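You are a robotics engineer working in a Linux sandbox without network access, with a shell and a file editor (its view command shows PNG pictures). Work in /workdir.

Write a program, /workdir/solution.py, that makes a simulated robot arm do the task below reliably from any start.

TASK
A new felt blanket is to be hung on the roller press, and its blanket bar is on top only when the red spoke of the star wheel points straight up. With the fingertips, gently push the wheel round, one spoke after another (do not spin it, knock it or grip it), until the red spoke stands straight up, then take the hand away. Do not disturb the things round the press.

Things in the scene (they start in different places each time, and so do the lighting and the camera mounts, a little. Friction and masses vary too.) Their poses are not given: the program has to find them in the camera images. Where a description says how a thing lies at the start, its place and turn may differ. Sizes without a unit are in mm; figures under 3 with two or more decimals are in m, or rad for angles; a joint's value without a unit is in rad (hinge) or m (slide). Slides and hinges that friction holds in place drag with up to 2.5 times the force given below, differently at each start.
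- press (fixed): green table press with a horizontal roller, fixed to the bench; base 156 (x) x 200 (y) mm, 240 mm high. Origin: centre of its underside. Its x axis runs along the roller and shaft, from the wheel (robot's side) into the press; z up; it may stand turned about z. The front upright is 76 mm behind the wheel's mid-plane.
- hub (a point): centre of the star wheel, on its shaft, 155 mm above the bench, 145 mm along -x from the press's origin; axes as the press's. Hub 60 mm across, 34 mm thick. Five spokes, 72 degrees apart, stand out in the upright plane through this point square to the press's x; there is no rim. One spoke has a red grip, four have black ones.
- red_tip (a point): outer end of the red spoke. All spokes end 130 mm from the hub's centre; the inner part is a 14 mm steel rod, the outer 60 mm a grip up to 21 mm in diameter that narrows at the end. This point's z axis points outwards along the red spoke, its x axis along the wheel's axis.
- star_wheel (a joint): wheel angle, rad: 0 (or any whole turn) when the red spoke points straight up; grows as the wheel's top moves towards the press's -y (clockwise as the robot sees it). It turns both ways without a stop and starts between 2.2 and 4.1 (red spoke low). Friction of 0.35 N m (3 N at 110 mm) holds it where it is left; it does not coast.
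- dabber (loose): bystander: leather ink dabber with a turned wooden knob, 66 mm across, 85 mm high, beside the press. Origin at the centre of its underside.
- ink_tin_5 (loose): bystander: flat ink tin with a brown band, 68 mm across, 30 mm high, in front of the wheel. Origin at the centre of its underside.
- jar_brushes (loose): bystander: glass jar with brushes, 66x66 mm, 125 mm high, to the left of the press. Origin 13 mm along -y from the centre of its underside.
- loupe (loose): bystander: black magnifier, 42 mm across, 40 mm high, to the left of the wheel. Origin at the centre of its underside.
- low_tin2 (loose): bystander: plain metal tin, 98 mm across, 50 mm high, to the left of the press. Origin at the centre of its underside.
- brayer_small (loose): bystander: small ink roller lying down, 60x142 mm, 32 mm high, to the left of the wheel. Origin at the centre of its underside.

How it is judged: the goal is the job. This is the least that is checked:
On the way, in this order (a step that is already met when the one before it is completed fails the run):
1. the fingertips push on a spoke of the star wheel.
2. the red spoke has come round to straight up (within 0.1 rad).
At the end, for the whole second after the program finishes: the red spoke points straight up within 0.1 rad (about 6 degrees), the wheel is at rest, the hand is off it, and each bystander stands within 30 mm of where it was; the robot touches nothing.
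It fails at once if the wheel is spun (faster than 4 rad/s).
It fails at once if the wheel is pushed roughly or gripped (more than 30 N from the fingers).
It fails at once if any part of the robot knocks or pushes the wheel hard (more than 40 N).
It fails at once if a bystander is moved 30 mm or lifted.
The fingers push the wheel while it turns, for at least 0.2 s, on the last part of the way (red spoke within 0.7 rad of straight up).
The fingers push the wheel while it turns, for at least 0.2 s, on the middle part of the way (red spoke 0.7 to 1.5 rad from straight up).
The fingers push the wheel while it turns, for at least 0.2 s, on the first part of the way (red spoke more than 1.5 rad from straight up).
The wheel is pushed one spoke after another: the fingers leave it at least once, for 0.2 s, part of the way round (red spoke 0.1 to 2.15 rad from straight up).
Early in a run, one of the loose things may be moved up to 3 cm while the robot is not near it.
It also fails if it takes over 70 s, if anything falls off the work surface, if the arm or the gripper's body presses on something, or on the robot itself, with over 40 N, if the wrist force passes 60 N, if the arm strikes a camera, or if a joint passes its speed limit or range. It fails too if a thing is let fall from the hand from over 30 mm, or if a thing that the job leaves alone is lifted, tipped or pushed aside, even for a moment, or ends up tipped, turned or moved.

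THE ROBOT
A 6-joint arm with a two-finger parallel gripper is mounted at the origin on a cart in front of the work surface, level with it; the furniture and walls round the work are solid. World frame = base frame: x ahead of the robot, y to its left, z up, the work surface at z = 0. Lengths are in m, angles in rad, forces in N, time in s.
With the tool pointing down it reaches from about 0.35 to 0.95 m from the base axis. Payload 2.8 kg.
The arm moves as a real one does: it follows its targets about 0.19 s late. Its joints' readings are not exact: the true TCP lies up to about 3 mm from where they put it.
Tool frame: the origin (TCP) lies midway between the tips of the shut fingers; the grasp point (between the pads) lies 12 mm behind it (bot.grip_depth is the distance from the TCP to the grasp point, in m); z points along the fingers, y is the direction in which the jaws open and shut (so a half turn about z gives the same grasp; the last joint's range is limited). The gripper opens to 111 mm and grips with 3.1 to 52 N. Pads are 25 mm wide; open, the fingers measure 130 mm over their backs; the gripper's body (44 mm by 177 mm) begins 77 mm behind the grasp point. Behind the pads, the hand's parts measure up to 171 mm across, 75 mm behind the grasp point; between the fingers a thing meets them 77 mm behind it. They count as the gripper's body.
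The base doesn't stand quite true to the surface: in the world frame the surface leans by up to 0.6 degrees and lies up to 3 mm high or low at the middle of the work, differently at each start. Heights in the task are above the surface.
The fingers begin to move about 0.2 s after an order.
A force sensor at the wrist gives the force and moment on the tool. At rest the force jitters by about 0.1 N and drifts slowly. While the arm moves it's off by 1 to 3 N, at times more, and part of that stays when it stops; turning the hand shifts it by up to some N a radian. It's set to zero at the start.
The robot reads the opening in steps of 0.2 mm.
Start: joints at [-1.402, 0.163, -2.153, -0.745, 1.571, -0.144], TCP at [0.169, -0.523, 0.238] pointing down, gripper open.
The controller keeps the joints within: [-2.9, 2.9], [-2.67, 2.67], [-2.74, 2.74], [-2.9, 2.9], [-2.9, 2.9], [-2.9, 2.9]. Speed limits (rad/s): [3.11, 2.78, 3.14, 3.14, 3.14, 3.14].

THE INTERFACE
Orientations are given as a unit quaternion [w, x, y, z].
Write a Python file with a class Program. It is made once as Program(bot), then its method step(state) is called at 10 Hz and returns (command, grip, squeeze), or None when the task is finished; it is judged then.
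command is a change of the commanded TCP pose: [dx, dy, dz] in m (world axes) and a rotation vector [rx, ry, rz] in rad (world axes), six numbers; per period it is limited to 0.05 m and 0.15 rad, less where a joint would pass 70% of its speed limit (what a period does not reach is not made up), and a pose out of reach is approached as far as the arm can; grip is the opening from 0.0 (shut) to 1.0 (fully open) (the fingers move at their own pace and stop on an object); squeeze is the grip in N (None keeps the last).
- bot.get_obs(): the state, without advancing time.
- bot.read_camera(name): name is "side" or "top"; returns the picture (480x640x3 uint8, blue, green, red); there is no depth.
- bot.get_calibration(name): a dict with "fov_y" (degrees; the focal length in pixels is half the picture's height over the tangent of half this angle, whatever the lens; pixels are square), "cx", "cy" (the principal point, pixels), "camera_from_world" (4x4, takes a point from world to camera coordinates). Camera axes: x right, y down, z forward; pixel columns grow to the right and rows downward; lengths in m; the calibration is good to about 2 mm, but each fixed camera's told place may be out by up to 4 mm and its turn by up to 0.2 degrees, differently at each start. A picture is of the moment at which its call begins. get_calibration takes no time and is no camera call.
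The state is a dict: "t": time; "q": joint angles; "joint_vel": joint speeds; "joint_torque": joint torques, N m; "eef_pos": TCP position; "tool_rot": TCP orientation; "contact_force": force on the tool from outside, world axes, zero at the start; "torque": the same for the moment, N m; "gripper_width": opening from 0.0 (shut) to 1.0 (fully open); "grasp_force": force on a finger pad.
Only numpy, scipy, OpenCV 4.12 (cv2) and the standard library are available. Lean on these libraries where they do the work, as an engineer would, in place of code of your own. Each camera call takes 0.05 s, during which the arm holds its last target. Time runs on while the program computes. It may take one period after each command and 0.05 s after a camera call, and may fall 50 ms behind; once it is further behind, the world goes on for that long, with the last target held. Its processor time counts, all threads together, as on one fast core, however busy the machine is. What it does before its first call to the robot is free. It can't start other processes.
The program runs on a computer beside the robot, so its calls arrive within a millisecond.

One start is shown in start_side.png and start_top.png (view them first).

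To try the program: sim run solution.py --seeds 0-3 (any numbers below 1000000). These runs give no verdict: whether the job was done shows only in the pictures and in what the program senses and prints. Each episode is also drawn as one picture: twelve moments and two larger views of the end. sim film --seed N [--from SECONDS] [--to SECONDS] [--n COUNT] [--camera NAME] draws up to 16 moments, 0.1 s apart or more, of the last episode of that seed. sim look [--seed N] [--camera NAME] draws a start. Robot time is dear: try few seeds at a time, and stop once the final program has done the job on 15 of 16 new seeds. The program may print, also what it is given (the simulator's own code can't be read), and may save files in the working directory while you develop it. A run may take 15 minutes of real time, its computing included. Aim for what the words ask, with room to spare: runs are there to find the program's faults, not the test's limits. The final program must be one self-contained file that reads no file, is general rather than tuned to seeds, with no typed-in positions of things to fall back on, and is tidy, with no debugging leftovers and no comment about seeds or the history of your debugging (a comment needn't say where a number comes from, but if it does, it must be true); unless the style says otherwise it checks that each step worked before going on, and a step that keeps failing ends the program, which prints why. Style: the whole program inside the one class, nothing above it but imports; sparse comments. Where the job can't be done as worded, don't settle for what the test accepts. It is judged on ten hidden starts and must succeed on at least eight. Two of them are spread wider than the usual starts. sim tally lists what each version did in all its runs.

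View /workdir/start_side.png

View /workdir/start_top.png

```bash
cd /workdir; ls -la; sim --help; sim run --help; sim look --help; sim film --help; nproc; python3 -V
```

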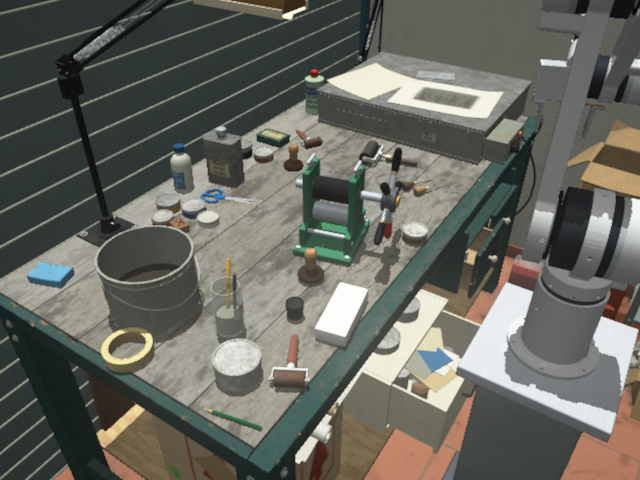

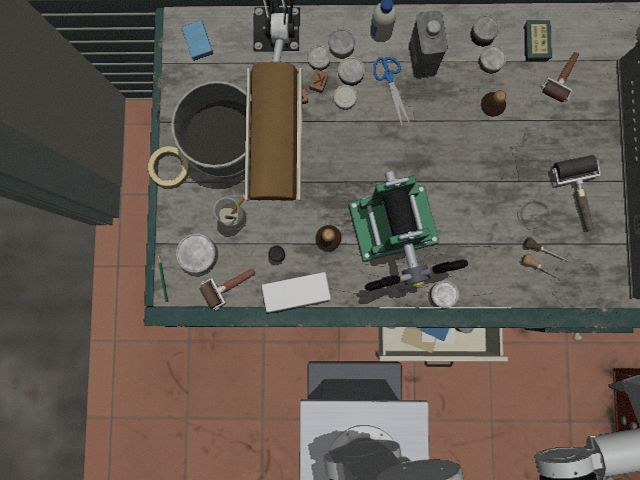

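```text
total 988
drwxr-xr-x  3 agent agent   4096 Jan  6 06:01 .
drwxr-xr-x 23 root  root    4096 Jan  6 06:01 ..
drwxr-xr-x  2 agent agent   4096 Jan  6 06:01 pics
-rw-r--r--  1 agent agent 482224 Jan  1  1970 start_side.png
-rw-r--r--  1 agent agent 512546 Jan  1  1970 start_top.png
usage: sim [-h] {run,look,film,tally} ...

positional arguments:
  {run,look,film,tally}

options:
  -h, --help            show this help message and exit
usage: sim run [-h] [--seeds SEEDS] [--film] program

positional arguments:
  program

options:
  -h, --help     show this help message and exit
  --seeds SEEDS
  --film
usage: sim look [-h] [--seed SEED] [--camera CAMERA]

options:
  -h, --help       show this help message and exit
  --seed SEED
  --camera CAMERA
usage: sim film [-h] [--seed SEED] [--from START] [--to STOP] [--n N]
                [--camera CAMERA]

options:
  -h, --help       show this help message and exit
  --seed SEED
  --from START
  --to STOP
  --n N
  --camera CAMERA
4
Python 3.13.15
```

```bash
cd /workdir; mkdir -p data; cat > grab.py <<'E'
import numpy as np, cv2, pickle, time, os
class Program:
    def __init__(s, bot):
        s.bot=bot
        d={n:(bot.read_camera(n),bot.get_calibration(n)) for n in('side','top')}
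        d['obs']=bot.get_obs()
        k=len([f for f in os.listdir('data') if f.startswith('g')])
        pickle.dump(d,open('data/g%d_%d.pkl'%(k,time.time_ns()%100000),'wb'))
        print(k,d['obs'],d['side'][1],d['top'][1], bot.grip_depth, [a for a in dir(bot) if a[0]!='_'])
    def step(s,st): return None
E
time sim run grab.py --seeds 0-7; ls data pics
```

```text
seed 0: ran (1.4 s)
  peaks (forces smoothed over 0.04 s; joint_speed as a share of its limit): {'wrist_N': 0.02, 'joint_speed': 0.0}
  printed:
    3 {'t': 0.1, 'q': array([-1.40236723,  0.16306368, -2.15383259, -0.74450691,  1.57081762,
           -0.14438359]), 'joint_vel': array([ 0.00069722, -0.00150477,  0.00226912,  0.00255505,  0.00075283,
            0.00153963]), 'joint_torque': array([-5.10346907e-02, -3.08513721e+01,  1.67023496e+01, -4.36967806e+00,
            6.77899878e-03,  2.21188639e-03]), 'eef_pos': array([ 0.16918795, -0.522859  ,  0.23784725]), 'tool_rot': array([-5.64028314e-04,  8.08620801e-01, -5.88329641e-01, -5.62514590e-04]), 'contact_force': array([-0.02149351, -0.14130381,  0.0573351 ]), 'torque': array([-0.00564007, -0.00525272, -0.00554419]), 'grasp_force': 0.0, 'gripper_width': 0.9998377793799567} {'fov_y': 46.15438764392501, 'cx': 315.00956212741954, 'cy': 241.04264637748435, 'camera_from_world': array([[-0.84143889, -0.54010685, -0.01628477,  0.4956184 ],
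           [-0.29747701,  0.48818126, -0.82047942,  0.22358805],
           [ 0.45109647, -0.68553895, -0.57144407,  1.20111468],
           [ 0.        ,  0.        ,  0.        ,  1.        ]])} {'fov_y': 46.04018827865009, 'cx': 322.80696065243126, 'cy': 240.64231631148098, 'camera_from_world': array([[ 0.00407193, -0.99998574, -0.00345628,  0.09676708],
           [-0.99256907, -0.00362134, -0.12162868,  0.57147942],
           [ 0.12161443,  0.00392586, -0.99256965,  1.36128121],
           [ 0.        ,  0.        ,  0.        ,  1.        ]])} 0.0115 ['PlanningError', 'get_calibration', 'get_obs', 'grip_depth', 'read_camera']
seed 1: ran (1.4 s)
  peaks (forces smoothed over 0.04 s; joint_speed as a share of its limit): {'wrist_N': 0.02, 'joint_speed': 0.0}
  printed:
    0 {'t': 0.1, 'q': array([-1.40242721,  0.16306575, -2.15383896, -0.74443938,  1.57076217,
           -0.14438227]), 'joint_vel': array([ 0.00149012, -0.00083653,  0.00429785,  0.00298931,  0.00126862,
            0.00102166]), 'joint_torque': array([ 1.86438396e-01, -2.28360002e+01,  1.66462651e+01, -4.35998029e+00,
            9.59457723e-03,  4.00908008e-03]), 'eef_pos': array([ 0.16914076, -0.52285277,  0.23782832]), 'tool_rot': array([-5.70739806e-04,  8.08602756e-01, -5.88354388e-01, -6.09043150e-04]), 'contact_force': array([ 0.21035989, -0.02947218,  0.0519875 ]), 'torque': array([ 0.00531597,  0.01365134, -0.00435624]), 'grasp_force': 0.0, 'gripper_width': 0.9998377793799567} {'fov_y': 46.15438764392501, 'cx': 315.00956212741954, 'cy': 241.04264637748435, 'camera_from_world': array([[-8.50638485e-01, -5.25750703e-01,  6.04358479e-04,
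             4.92788611e-01],
           [-3.09348956e-01,  4.99581093e-01, -8.09148908e-01,
             2.19853429e-01],
           [ 4.25108681e-01, -6.88480159e-01, -5.87603335e-01,
             1.22481270e+00],
           [ 0.00000000e+00,  0.00000000e+00,  0.00000000e+00,
             1.00000000e+00]])} {'fov_y': 46.04018827865009, 'cx': 322.80696065243126, 'cy': 240.64231631148098, 'camera_from_world': array([[-0.01925091, -0.99979167,  0.00678427,  0.08909135],
           [-0.99585534,  0.01857096, -0.08903518,  0.53771738],
           [ 0.08889064, -0.00847016, -0.99600538,  1.3745986 ],
           [ 0.        ,  0.        ,  0.        ,  1.        ]])} 0.0115 ['PlanningError', 'get_calibration', 'get_obs', 'grip_depth', 'read_camera']
seed 2: ran (1.4 s)
  peaks (forces smoothed over 0.04 s; joint_speed as a share of its limit): {'wrist_N': 0.01, 'joint_speed': 0.0}
  printed:
    2 {'t': 0.1, 'q': array([-1.40243547,  0.16303052, -2.15382862, -0.74448496,  1.57084554,
           -0.14433684]), 'joint_vel': array([ 1.26056413e-05,  1.65845709e-03, -1.12042680e-03,  1.14771379e-03,
            2.44699118e-04, -1.40536616e-03]), 'joint_torque': array([-1.15058571e-01, -2.26875185e+01,  2.30378154e+01, -4.35978451e+00,
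            2.18463220e-04, -3.72969104e-03]), 'eef_pos': array([ 0.16915844, -0.52286822,  0.23786237]), 'tool_rot': array([-5.68720768e-04,  8.08586971e-01, -5.88376145e-01, -5.47327651e-04]), 'contact_force': array([ 0.06619998, -0.06488078, -0.17321282]), 'torque': array([0.00052474, 0.01010284, 0.0054725 ]), 'grasp_force': 0.0, 'gripper_width': 0.9998377793799567} {'fov_y': 46.15438764392501, 'cx': 315.00956212741954, 'cy': 241.04264637748435, 'camera_from_world': array([[-0.83642794, -0.54745587, -0.02608402,  0.52780918],
           [-0.3020511 ,  0.50015433, -0.81154838,  0.22282844],
           [ 0.45733296, -0.67092303, -0.58370271,  1.19544962],
           [ 0.        ,  0.        ,  0.        ,  1.        ]])} {'fov_y': 46.04018827865009, 'cx': 322.80696065243126, 'cy': 240.64231631148098, 'camera_from_world': array([[-0.02894432, -0.99949997, -0.01272942,  0.10284325],
           [-0.99247042,  0.03025236, -0.11868973,  0.55118969],
           [ 0.11901548,  0.00919818, -0.99284979,  1.38421568],
           [ 0.        ,  0.        ,  0.        ,  1.        ]])} 0.0115 ['PlanningError', 'get_calibration', 'get_obs', 'grip_depth', 'read_camera']
seed 3: ran (1.4 s)
  peaks (forces smoothed over 0.04 s; joint_speed as a share of its limit): {'wrist_N': 0.03, 'joint_speed': 0.0}
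  printed:
    1 {'t': 0.1, 'q': array([-1.40240138,  0.16308355, -2.1538549 , -0.74446963,  1.57081048,
           -0.14437719]), 'joint_vel': array([-0.00014375, -0.0013063 , -0.00165873,  0.00066581,  0.00293226,
            0.00086437]), 'joint_torque': array([-2.37733638e-01, -2.28335052e+01,  2.29547329e+01, -4.36496491e+00,
           -9.68190688e-03,  5.38976319e-04]), 'eef_pos': array([ 0.16916505, -0.52284501,  0.23781767]), 'tool_rot': array([-5.89235480e-04,  8.08608845e-01, -5.88346017e-01, -5.93428580e-04]), 'contact_force': array([-0.09749073, -0.00256714, -0.08524289]), 'torque': array([-0.00457138,  0.00609613,  0.01609071]), 'grasp_force': 0.0, 'gripper_width': 0.9998377793799567} {'fov_y': 46.15438764392501, 'cx': 315.00956212741954, 'cy': 241.04264637748435, 'camera_from_world': array([[-0.81352079, -0.58135494,  0.01450381,  0.50197989],
           [-0.34738152,  0.46580522, -0.81384985,  0.23489948],
           [ 0.46637968, -0.66712213, -0.58089419,  1.19533779],
           [ 0.        ,  0.        ,  0.        ,  1.        ]])} {'fov_y': 46.04018827865009, 'cx': 322.80696065243126, 'cy': 240.64231631148098, 'camera_from_world': array([[-0.01246874, -0.99988999, -0.00803412,  0.09506153],
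           [-0.99333839,  0.01330675, -0.11446296,  0.54947526],
           [ 0.11455728,  0.00655339, -0.99339503,  1.37884565],
           [ 0.        ,  0.        ,  0.        ,  1.        ]])} 0.0115 ['PlanningError', 'get_calibration', 'get_obs', 'grip_depth', 'read_camera']
seed 4: ran (1.4 s)
  peaks (forces smoothed over 0.04 s; joint_speed as a share of its limit): {'wrist_N': 0.02, 'joint_speed': 0.0}
  printed:
    6 {'t': 0.1, 'q': array([-1.40237198,  0.16311866, -2.15384937, -0.74444487,  1.57083507,
           -0.14437027]), 'joint_vel': array([ 8.57590107e-04, -5.20144876e-05,  2.33392640e-03, -1.18765691e-03,
           -3.89606943e-04, -9.04832495e-04]), 'joint_torque': array([ 1.42692312e-01, -3.10599863e+01,  1.66268576e+01, -4.35771176e+00,
            1.79477182e-02, -4.45006831e-04]), 'eef_pos': array([ 0.16918517, -0.52283391,  0.23779579]), 'tool_rot': array([-6.17000226e-04,  8.08615435e-01, -5.88336920e-01, -6.04293457e-04]), 'contact_force': array([-0.11045384, -0.06124615, -0.01074385]), 'torque': array([-0.00480182,  0.00204676,  0.00479796]), 'grasp_force': 0.0, 'gripper_width': 0.9998377793799567} {'fov_y': 46.15438764392501, 'cx': 315.00956212741954, 'cy': 241.04264637748435, 'camera_from_world': array([[-0.82552051, -0.56373175,  0.02687761,  0.49867713],
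           [-0.3399533 ,  0.45867885, -0.82100272,  0.26518793],
           [ 0.45049711, -0.68689171, -0.57029127,  1.21718555],
           [ 0.        ,  0.        ,  0.        ,  1.        ]])} {'fov_y': 46.04018827865009, 'cx': 322.80696065243126, 'cy': 240.64231631148098, 'camera_from_world': array([[-0.03142587, -0.999481  ,  0.00708092,  0.09385952],
           [-0.99253438,  0.0303706 , -0.11812334,  0.57486661],
           [ 0.11784698, -0.01074019, -0.99297368,  1.358924  ],
           [ 0.        ,  0.        ,  0.        ,  1.        ]])} 0.0115 ['PlanningError', 'get_calibration', 'get_obs', 'grip_depth', 'read_camera']
seed 5: ran (1.4 s)
  peaks (forces smoothed over 0.04 s; joint_speed as a share of its limit): {'wrist_N': 0.02, 'joint_speed': 0.0}
  printed:
    4 {'t': 0.1, 'q': array([-1.40239033,  0.16311062, -2.15383608, -0.74442625,  1.57079051,
           -0.14434578]), 'joint_vel': array([ 7.42241741e-04, -8.16212857e-04, -2.53021141e-03, -1.03130069e-03,
           -2.07300703e-03,  9.26072931e-05]), 'joint_torque': array([-9.04225125e-02, -3.07463738e+01,  1.67270794e+01, -4.36477900e+00,
            5.77374781e-03, -3.91279502e-03]), 'eef_pos': array([ 0.16916578, -0.52284112,  0.23780242]), 'tool_rot': array([-6.00108643e-04,  8.08602843e-01, -5.88354229e-01, -6.18887276e-04]), 'contact_force': array([ 0.07206827,  0.07152184, -0.09359228]), 'torque': array([0.01502629, 0.00983121, 0.00179379]), 'grasp_force': 0.0, 'gripper_width': 0.9998377793799567} {'fov_y': 46.15438764392501, 'cx': 315.00956212741954, 'cy': 241.04264637748435, 'camera_from_world': array([[-0.84529204, -0.53383273, -0.02244977,  0.51581241],
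           [-0.30268902,  0.51306786, -0.80320653,  0.20199699],
           [ 0.44029619, -0.67214878, -0.59527749,  1.19427293],
           [ 0.        ,  0.        ,  0.        ,  1.        ]])} {'fov_y': 46.04018827865009, 'cx': 322.80696065243126, 'cy': 240.64231631148098, 'camera_from_world': array([[-0.01842969, -0.99980537, -0.00704001,  0.09372894],
           [-0.99149496,  0.01918289, -0.12872357,  0.55997754],
           [ 0.12883356,  0.0046078 , -0.99165553,  1.38016147],
           [ 0.        ,  0.        ,  0.        ,  1.        ]])} 0.0115 ['PlanningError', 'get_calibration', 'get_obs', 'grip_depth', 'read_camera']
seed 6: ran (1.4 s)
  peaks (forces smoothed over 0.04 s; joint_speed as a share of its limit): {'wrist_N': 0.01, 'joint_speed': 0.0}
  printed:
    5 {'t': 0.1, 'q': array([-1.40239629,  0.16307076, -2.15382457, -0.7444741 ,  1.57076233,
           -0.14437887]), 'joint_vel': array([ 0.00040879,  0.00044783, -0.0010221 , -0.0036273 , -0.00165337,
           -0.00278457]), 'joint_torque': array([ 1.37140541e-01, -3.09353492e+01,  2.29852359e+01, -4.36573801e+00,
            8.99220377e-03, -1.32561317e-04]), 'eef_pos': array([ 0.1691594 , -0.52286185,  0.23784004]), 'tool_rot': array([-5.55384333e-04,  8.08610866e-01, -5.88343273e-01, -5.93222422e-04]), 'contact_force': array([-0.06395092, -0.12413283,  0.0874646 ]), 'torque': array([-0.00884233, -0.01752024, -0.01208513]), 'grasp_force': 0.0, 'gripper_width': 0.9998377793799567} {'fov_y': 46.15438764392501, 'cx': 315.00956212741954, 'cy': 241.04264637748435, 'camera_from_world': array([[-0.82592538, -0.56375452,  0.00530198,  0.50681465],
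           [-0.33945004,  0.48975674, -0.80306414,  0.22800473],
           [ 0.45013435, -0.66507081, -0.59586901,  1.20929701],
           [ 0.        ,  0.        ,  0.        ,  1.        ]])} {'fov_y': 46.04018827865009, 'cx': 322.80696065243126, 'cy': 240.64231631148098, 'camera_from_world': array([[ 0.02297127, -0.99972396, -0.00493297,  0.06523731],
           [-0.99396968, -0.02230929, -0.10736185,  0.55207804],
           [ 0.10722216,  0.00736946, -0.99420777,  1.39369043],
           [ 0.        ,  0.        ,  0.        ,  1.        ]])} 0.0115 ['PlanningError', 'get_calibration', 'get_obs', 'grip_depth', 'read_camera']
seed 7: ran (1.4 s)
  peaks (forces smoothed over 0.04 s; joint_speed as a share of its limit): {'wrist_N': 0.03, 'joint_speed': 0.0}
  printed:
    7 {'t': 0.1, 'q': array([-1.40238979,  0.16308473, -2.15385197, -0.74451853,  1.5707929 ,
           -0.14439925]), 'joint_vel': array([-0.00149427, -0.00123235, -0.00136581, -0.00208089, -0.00250281,
           -0.00180165]), 'joint_torque': array([-1.89334473e-01, -2.26789797e+01,  1.67247949e+01, -4.36775013e+00,
            7.65482587e-04,  1.00482787e-03]), 'eef_pos': array([ 0.16916921, -0.52285622,  0.23782912]), 'tool_rot': array([-5.65259464e-04,  8.08618767e-01, -5.88332417e-01, -5.81446458e-04]), 'contact_force': array([ 0.12957983, -0.05764553, -0.09194425]), 'torque': array([ 0.00653386, -0.01712576, -0.00290144]), 'grasp_force': 0.0, 'gripper_width': 0.9998377793799567} {'fov_y': 46.15438764392501, 'cx': 315.00956212741954, 'cy': 241.04264637748435, 'camera_from_world': array([[-0.82040497, -0.57169862,  0.00981655,  0.49071921],
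           [-0.33358299,  0.46461694, -0.82027647,  0.24672082],
           [ 0.46439   , -0.67623353, -0.57188298,  1.1737679 ],
           [ 0.        ,  0.        ,  0.        ,  1.        ]])} {'fov_y': 46.04018827865009, 'cx': 322.80696065243126, 'cy': 240.64231631148098, 'camera_from_world': array([[-0.01669495, -0.99970654,  0.01755303,  0.07030772],
           [-0.99411376,  0.01471691, -0.10733704,  0.54644481],
           [ 0.10704722, -0.01924169, -0.99406773,  1.36299157],
           [ 0.        ,  0.        ,  0.        ,  1.        ]])} 0.0115 ['PlanningError', 'get_calibration', 'get_obs', 'grip_depth', 'read_camera']
8 run
data:
g0_4033.pkl
g1_2878.pkl
g2_59613.pkl
g3_82912.pkl
g4_32850.pkl
g5_56936.pkl
g6_64199.pkl
g7_51884.pkl

pics:

real	0m22.052s
user	0m0.048s
sys	0m0.009s
```

```bash
cd /workdir; cat > mont.py <<'E'
import pickle,glob,cv2,numpy as np
fs=sorted(glob.glob('data/g*.pkl'))
T=[];S=[]
for f in fs:
    d=pickle.load(open(f,'rb'))
    T.append(cv2.resize(d['top'][0][150:350,290:490],None,fx=2.4,fy=2.4,interpolation=cv2.INTER_CUBIC))
    S.append(cv2.resize(d['side'][0][110:310,270:470],None,fx=2.4,fy=2.4,interpolation=cv2.INTER_CUBIC))
for n,L in(('T',T),('S',S)):
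    cv2.imwrite(n+'.png',np.vstack([np.hstack(L[:4]),np.hstack(L[4:8])]))
for n in('side','top'):
    M=d[n][1]['camera_from_world'];print(np.linalg.inv(M)[:3,3])
E
python3 mont.py; sim look --seed 1; ls pics
```

View /workdir/T.png

View /workdir/S.png

```text
[-0.06019572  0.95965404  0.86882   ]
[0.39849764 0.08847137 1.41232559]
picture: /workdir/pics/look_1.png
look_1.png
```

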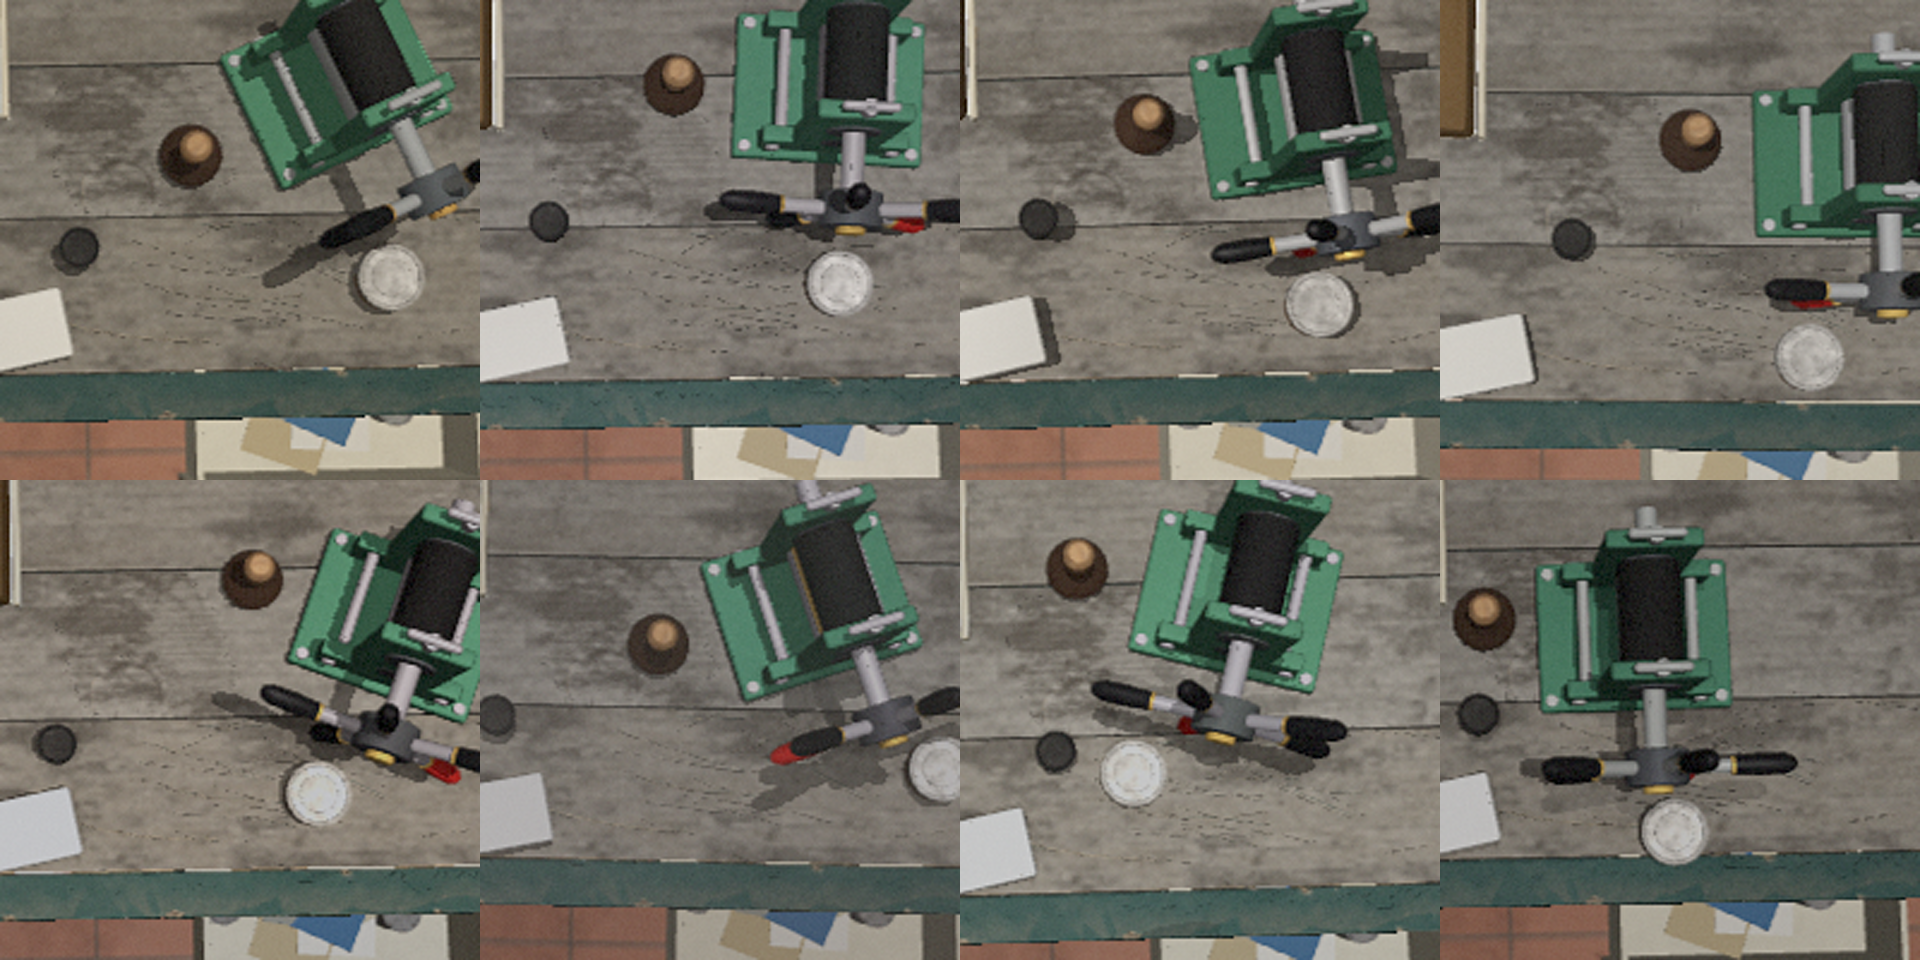

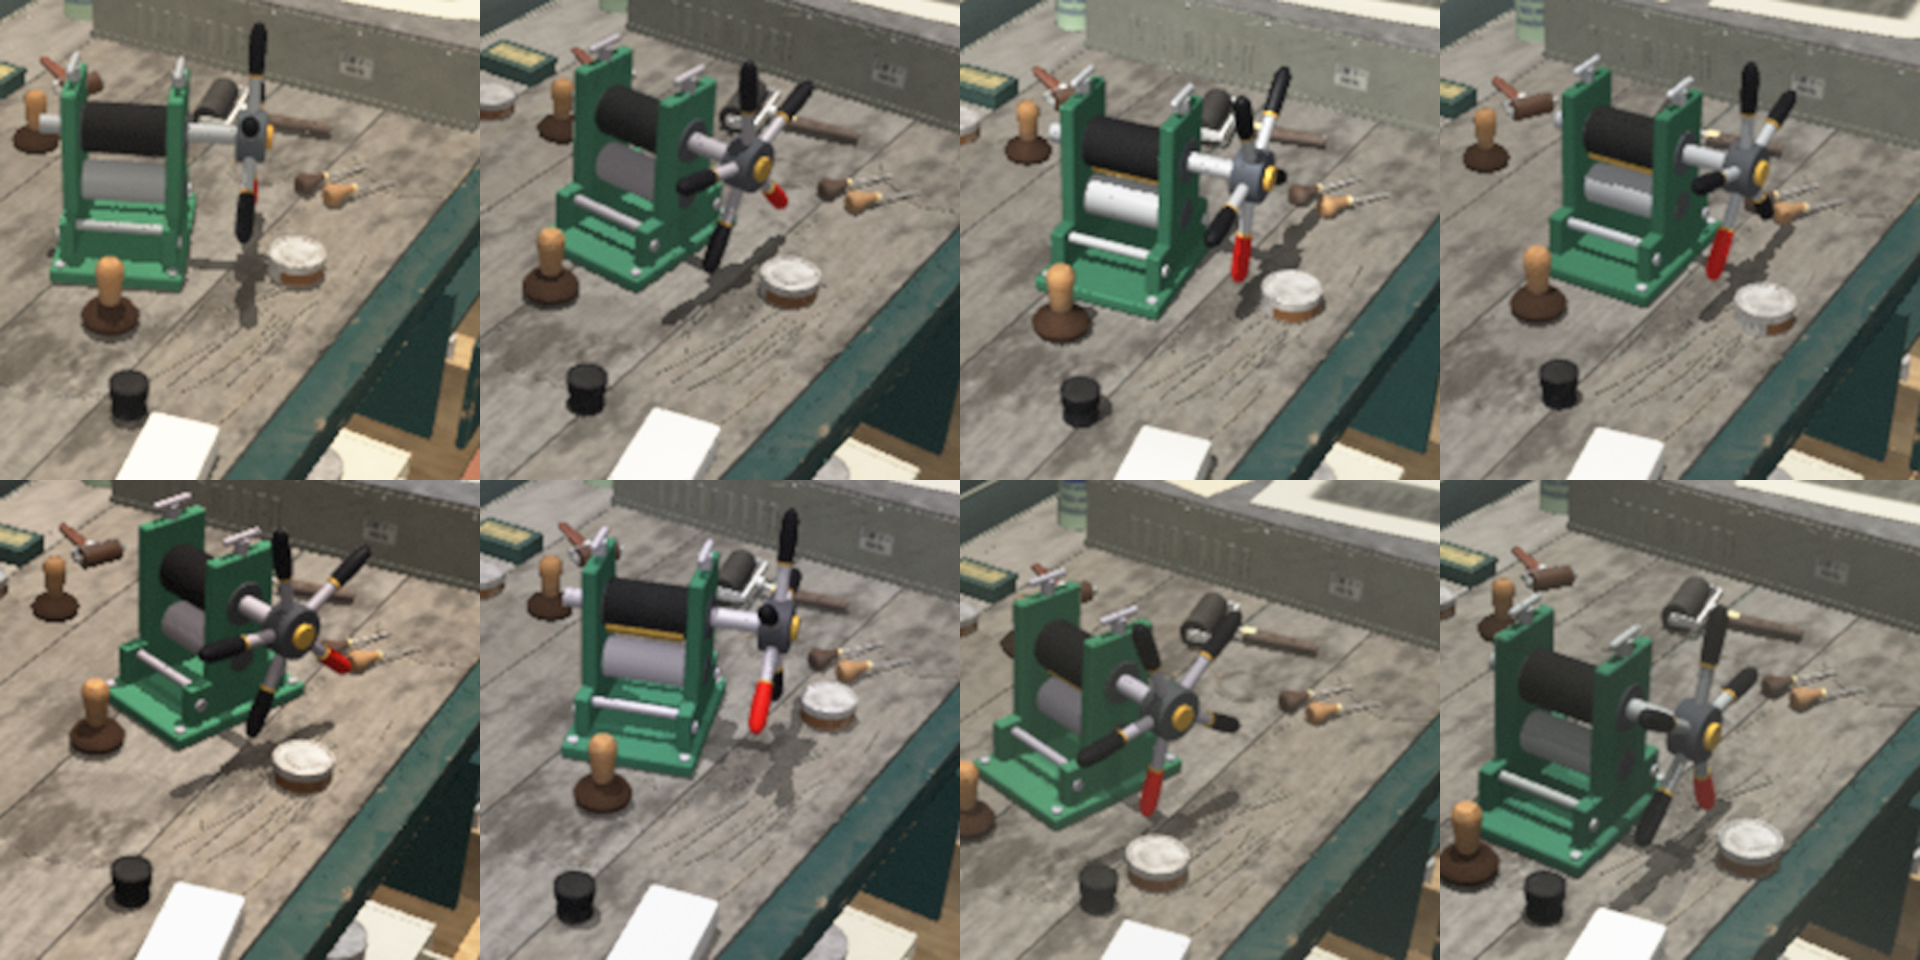

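```bash
cd /workdir; cat > probe.py <<'E'
import numpy as np, cv2, pickle
from scipy.spatial.transform import Rotation as R
class Program:
    def __init__(s, bot):
        s.bot=bot; o=bot.get_obs(); s.p=o['eef_pos'].copy(); s.r=R.from_quat(np.roll(o['tool_rot'],-1)); s.g=s.run(); s.log=[]; s.im=[]
    def ori(s,yaw,tilt,roll=0):
        return R.from_euler('z',yaw)*R.from_euler('x',roll)*R.from_euler('y',-tilt)*R.from_quat([1,0,0,0])
    def go(s,p,r):
        p=np.array(p); n=int(max(np.linalg.norm(p-s.p)/.02,(r*s.r.inv()).magnitude()/.06))+1
        d=np.r_[p-s.p,(r*s.r.inv()).as_rotvec()]/n
        for i in range(n): yield d
        s.p=p;s.r=r
        for i in range(7): yield np.zeros(6)
        o=s.bot.get_obs(); print(np.round(o['q'],2),np.round(o['eef_pos']-p,4),np.round(o['contact_force'],2))
        s.im.append((o,{n:(s.bot.read_camera(n),s.bot.get_calibration(n)) for n in('side','top')}))
    def run(s):
        yield from s.go([.35,-.35,.40],s.ori(-.5,.3))
        yield from s.go([.45,-.1,.40],s.ori(0,.6))
        yield from s.go([.42,0,.36],s.ori(.5,.6))
        yield from s.go([.42,0,.36],s.ori(-.5,.6))
        yield from s.go([.35,.3,.40],s.ori(-.9,0))
        yield from s.go([.35,.3,.40],s.ori(.6,0))
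        pickle.dump((s.log,s.im),open('data/probe.pkl','wb'))
    def step(s,st):
        s.log.append(st); d=next(s.g,None)
        return None if d is None else (d,0.,20)
E
sim run probe.py --seeds 1; ls pics; python3 -c "
import pickle,cv2,numpy as np
l,im=pickle.load(open('data/probe.pkl','rb'))
a=[i[1]['side'][0] for i in im];b=[i[1]['top'][0] for i in im]
cv2.imwrite('S.png',np.vstack([np.hstack(a[:3]),np.hstack(a[3:]),np.hstack(b[:3])]))"
```

View /workdir/S.png

```text
seed 1: ran (15.8 s)
  peaks (forces smoothed over 0.04 s; joint_speed as a share of its limit): {'wrist_N': 1.13, 'joint_speed': 0.39}
  printed:
    [-1.02 -0.28 -2.24 -0.65  1.72 -0.5 ] [-0.0001 -0.0006  0.0002] [ 0.03  0.29 -0.17]
    [-0.55 -0.37 -2.56 -1.16  1.87 -0.46] [-0.0001 -0.0008  0.001 ] [-0.37  0.57  0.27]
    [-0.46 -0.49 -2.64 -0.96  2.05 -0.87] [ 0.0002 -0.0006  0.0006] [-0.31  0.51  0.51]
    [-0.06 -0.3  -2.69 -1.38  1.33  0.37] [ 0.0006 -0.0005  0.0015] [-0.34  0.79 -0.02]
    [ 0.53 -0.27 -2.02 -0.19  1.57  1.43] [ 0.0009 -0.0008  0.0022] [ 0.38 -0.22 -0.09]
    [ 0.53 -0.27 -2.02 -0.19  1.57 -0.07] [ 0.0009 -0.0004  0.0018] [0.12 0.75 0.01]
seed 1 drawn, picture: /workdir/pics/film_9_1.png
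1 run
film_9_1.png
look_1.png
```

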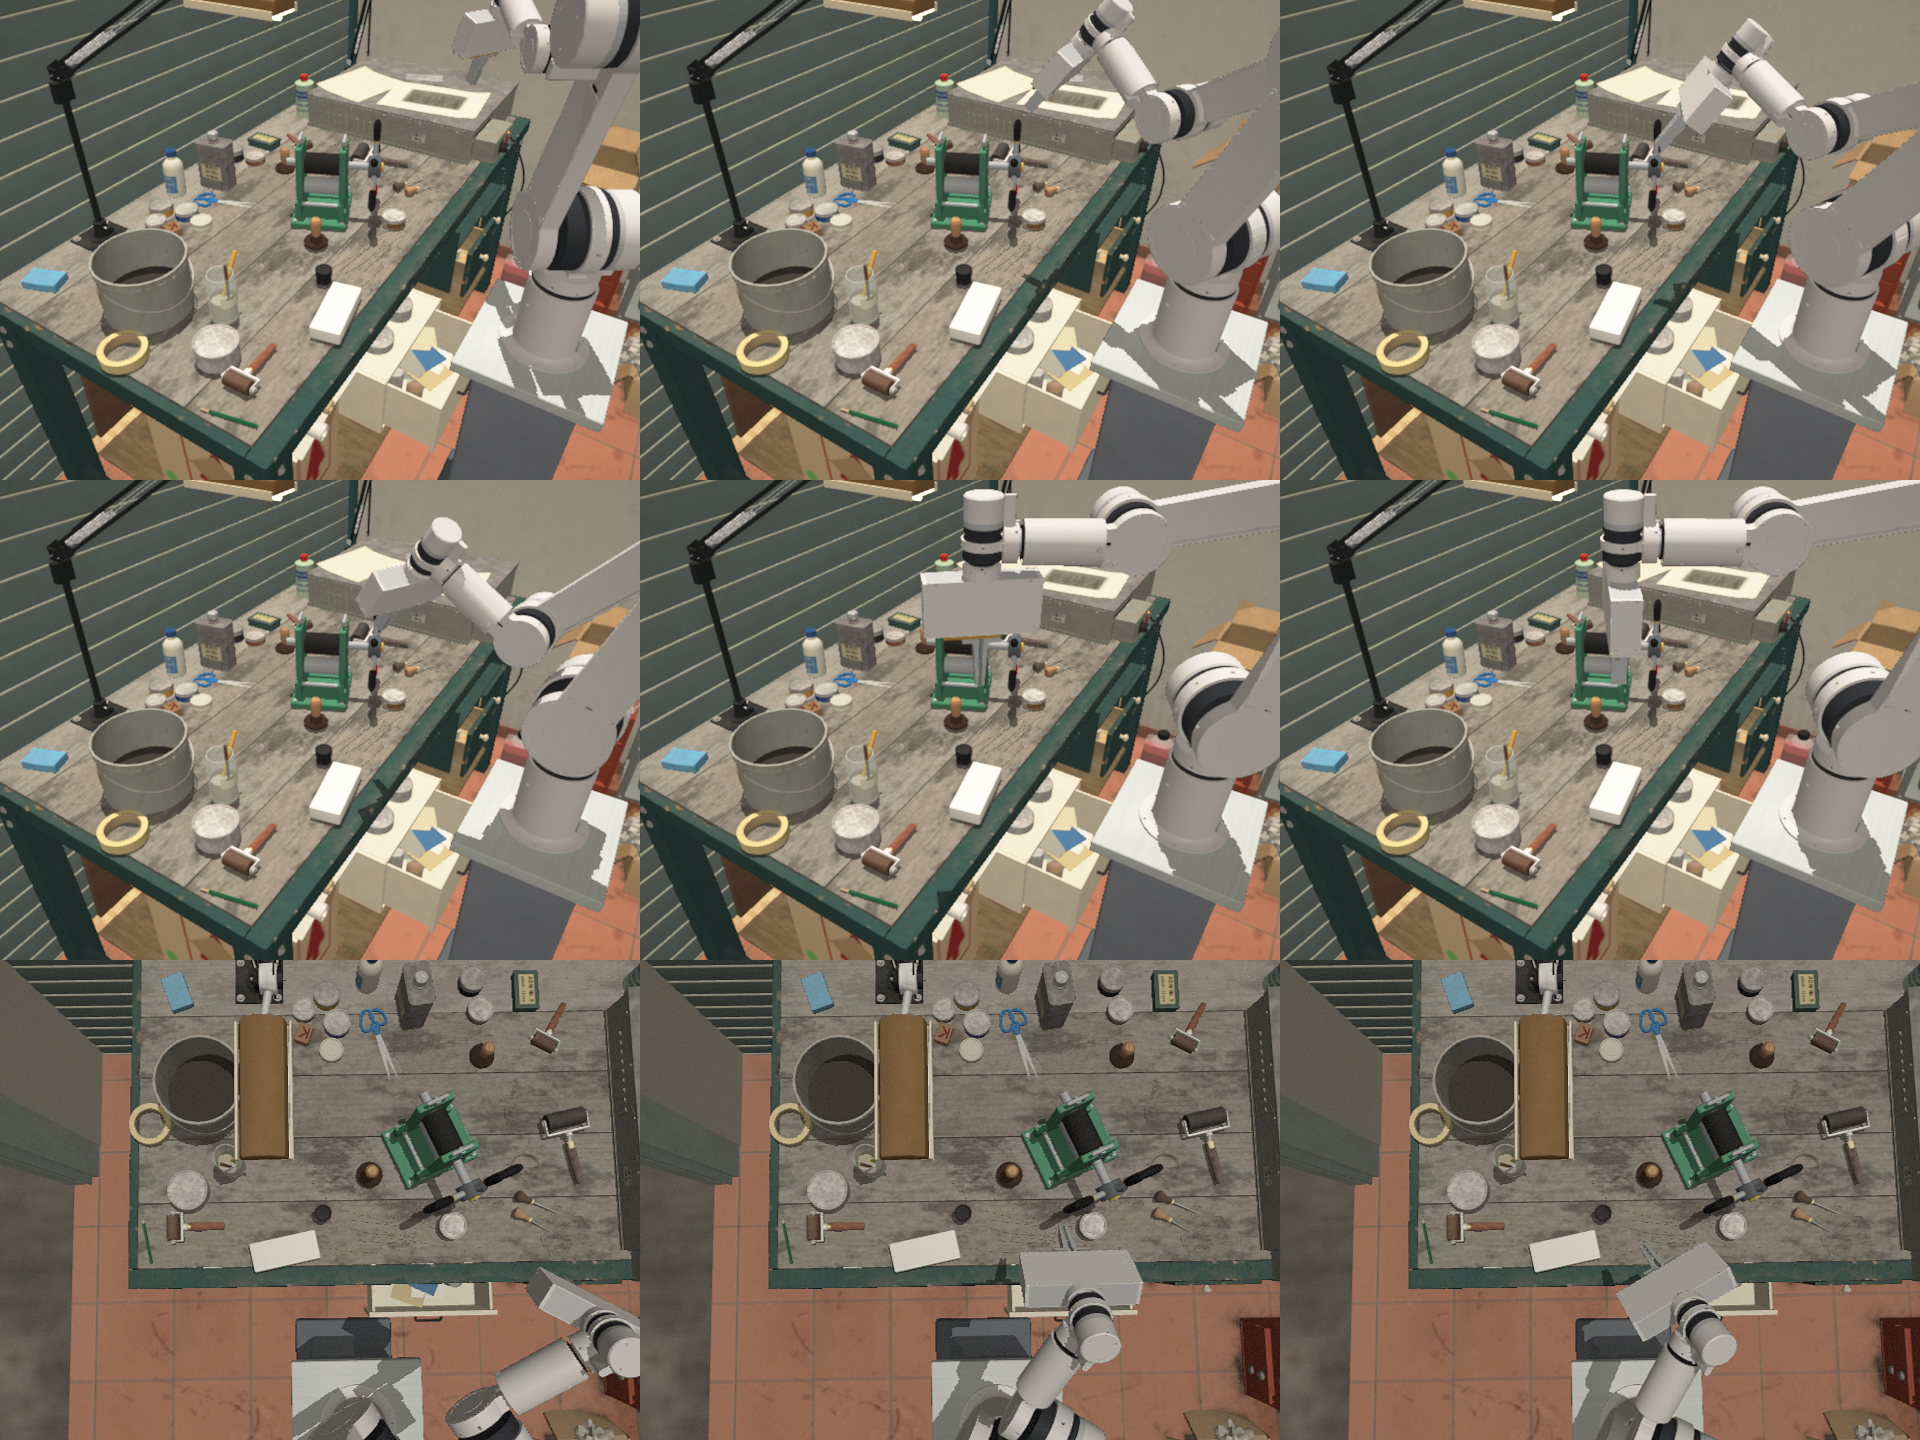

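```bash
cd /workdir; cat > fk.py <<'E'
import pickle,cv2,numpy as np
from scipy.spatial.transform import Rotation as R
from scipy.optimize import least_squares
l,im=pickle.load(open('data/probe.pkl','rb'))
def fk(q,p,full=False):
    d1,a2,a3,off,d5,d6=p
    r=R.from_euler('z',q[0]); P=[np.array([0,0,d1])]
    a=q[1];P.append(P[-1]+r.apply([a2*np.sin(a),0,a2*np.cos(a)]))
    a=q[1]-q[2];P.append(P[-1]+r.apply([a3*np.sin(a),off,a3*np.cos(a)]))
    a=a+q[3];P.append(P[-1]+r.apply([d5*np.sin(a),0,d5*np.cos(a)]))
    rr=r*R.from_euler('y',a)*R.from_euler('z',q[4]-np.pi/2)*R.from_euler('y',np.pi/2)*R.from_euler('z',-q[5])
    P.append(P[-1]+rr.apply([0,0,d6]))
    return (P if full else P[-1]),rr
s=least_squares(lambda p:np.concatenate([fk(o['q'],p)[0]-o['eef_pos'] for o in l]),[.1,.4,.4,.1,.1,.3])
if __name__=='__main__':
  print(s.x,np.abs(s.fun).max())
  for o in l[::25]: print(np.round((fk(o['q'],s.x)[1].inv()*R.from_quat(np.roll(o['tool_rot'],-1))).as_rotvec(),2))
  out=[]
  for k,n in((4,'side'),(5,'side'),(1,'top'),(2,'side')):
    o,d=im[k];I,c=d[n];M=c['camera_from_world'];f=240/np.tan(np.radians(c['fov_y']/2))
    pr=lambda P:(lambda v:v[:2]/v[2]*f+[c['cx'],c['cy']])(M[:3,:3]@P+M[:3,3])
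    u=pr(o['eef_pos']).astype(int)-[40,60];Z=cv2.resize(I[u[1]:u[1]+80,u[0]:u[0]+80],None,fx=8,fy=8,interpolation=cv2.INTER_CUBIC)
    r=R.from_quat(np.roll(o['tool_rot'],-1))
    for z in(0,-.025,-.05,-.075):
      for v in([0,.0095,z],[0,-.0095,z]) if k!=5 else([.0125,0,z],[-.0125,0,z]):
        cv2.circle(Z,tuple(((pr(o['eef_pos']+r.apply(v))-u+.5)*8).astype(int)),2,(0,0,255),-1)
    out.append(Z)
  cv2.imwrite('S.png',np.vstack([np.hstack(out[:2]),np.hstack(out[2:])]))
E
python3 fk.py
```

View /workdir/S.png

```text
[0.29742 0.41615 0.35059 0.07914 0.21918 0.23188] 7.762834819402542e-11
[-0.   -0.    2.85]
[ 0.   -0.    2.13]
[ 0.   -0.    1.74]
[-0.    0.   -2.79]
[-0.    0.   -0.36]
[-0.    0.   -2.26]
```

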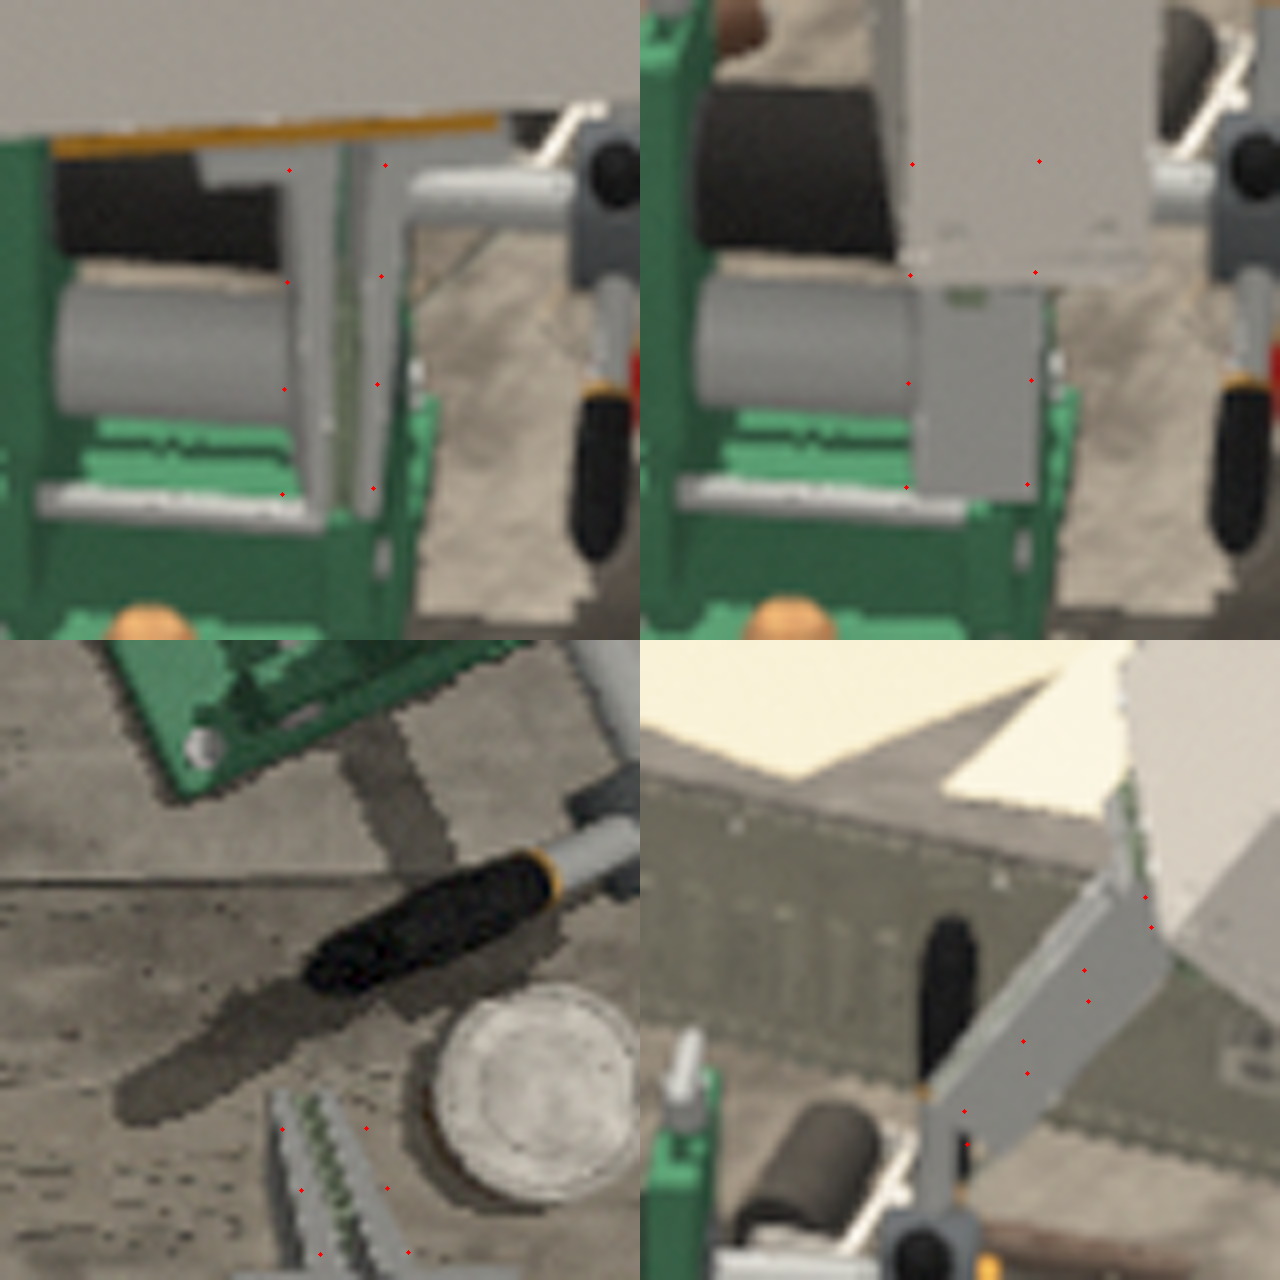

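```bash
cd /workdir; python3 -c "
import pickle,glob,cv2,numpy as np
fs=sorted(glob.glob('data/g*.pkl'))
d=pickle.load(open(fs[3],'rb'));e=pickle.load(open(fs[4],'rb'))
z=lambda I,x,y,w,h,k:cv2.resize(I[y:y+h,x:x+w],None,fx=k,fy=k,interpolation=cv2.INTER_CUBIC)
cv2.imwrite('S.png',np.vstack([np.hstack([z(d['side'][0],160,0,200,100,4),z(e['side'][0],160,0,200,100,4)]),np.hstack([z(d['top'][0],180,40,200,200,4),z(e['side'][0],350,125,100,100,8)])]))
for I in(d['top'][0],d['side'][0]):print(np.median(I[200:300,300:500].reshape(-1,3),0))
"
```

View /workdir/S.png

```text
[105. 116. 119.]
[ 91. 102. 102.]
```

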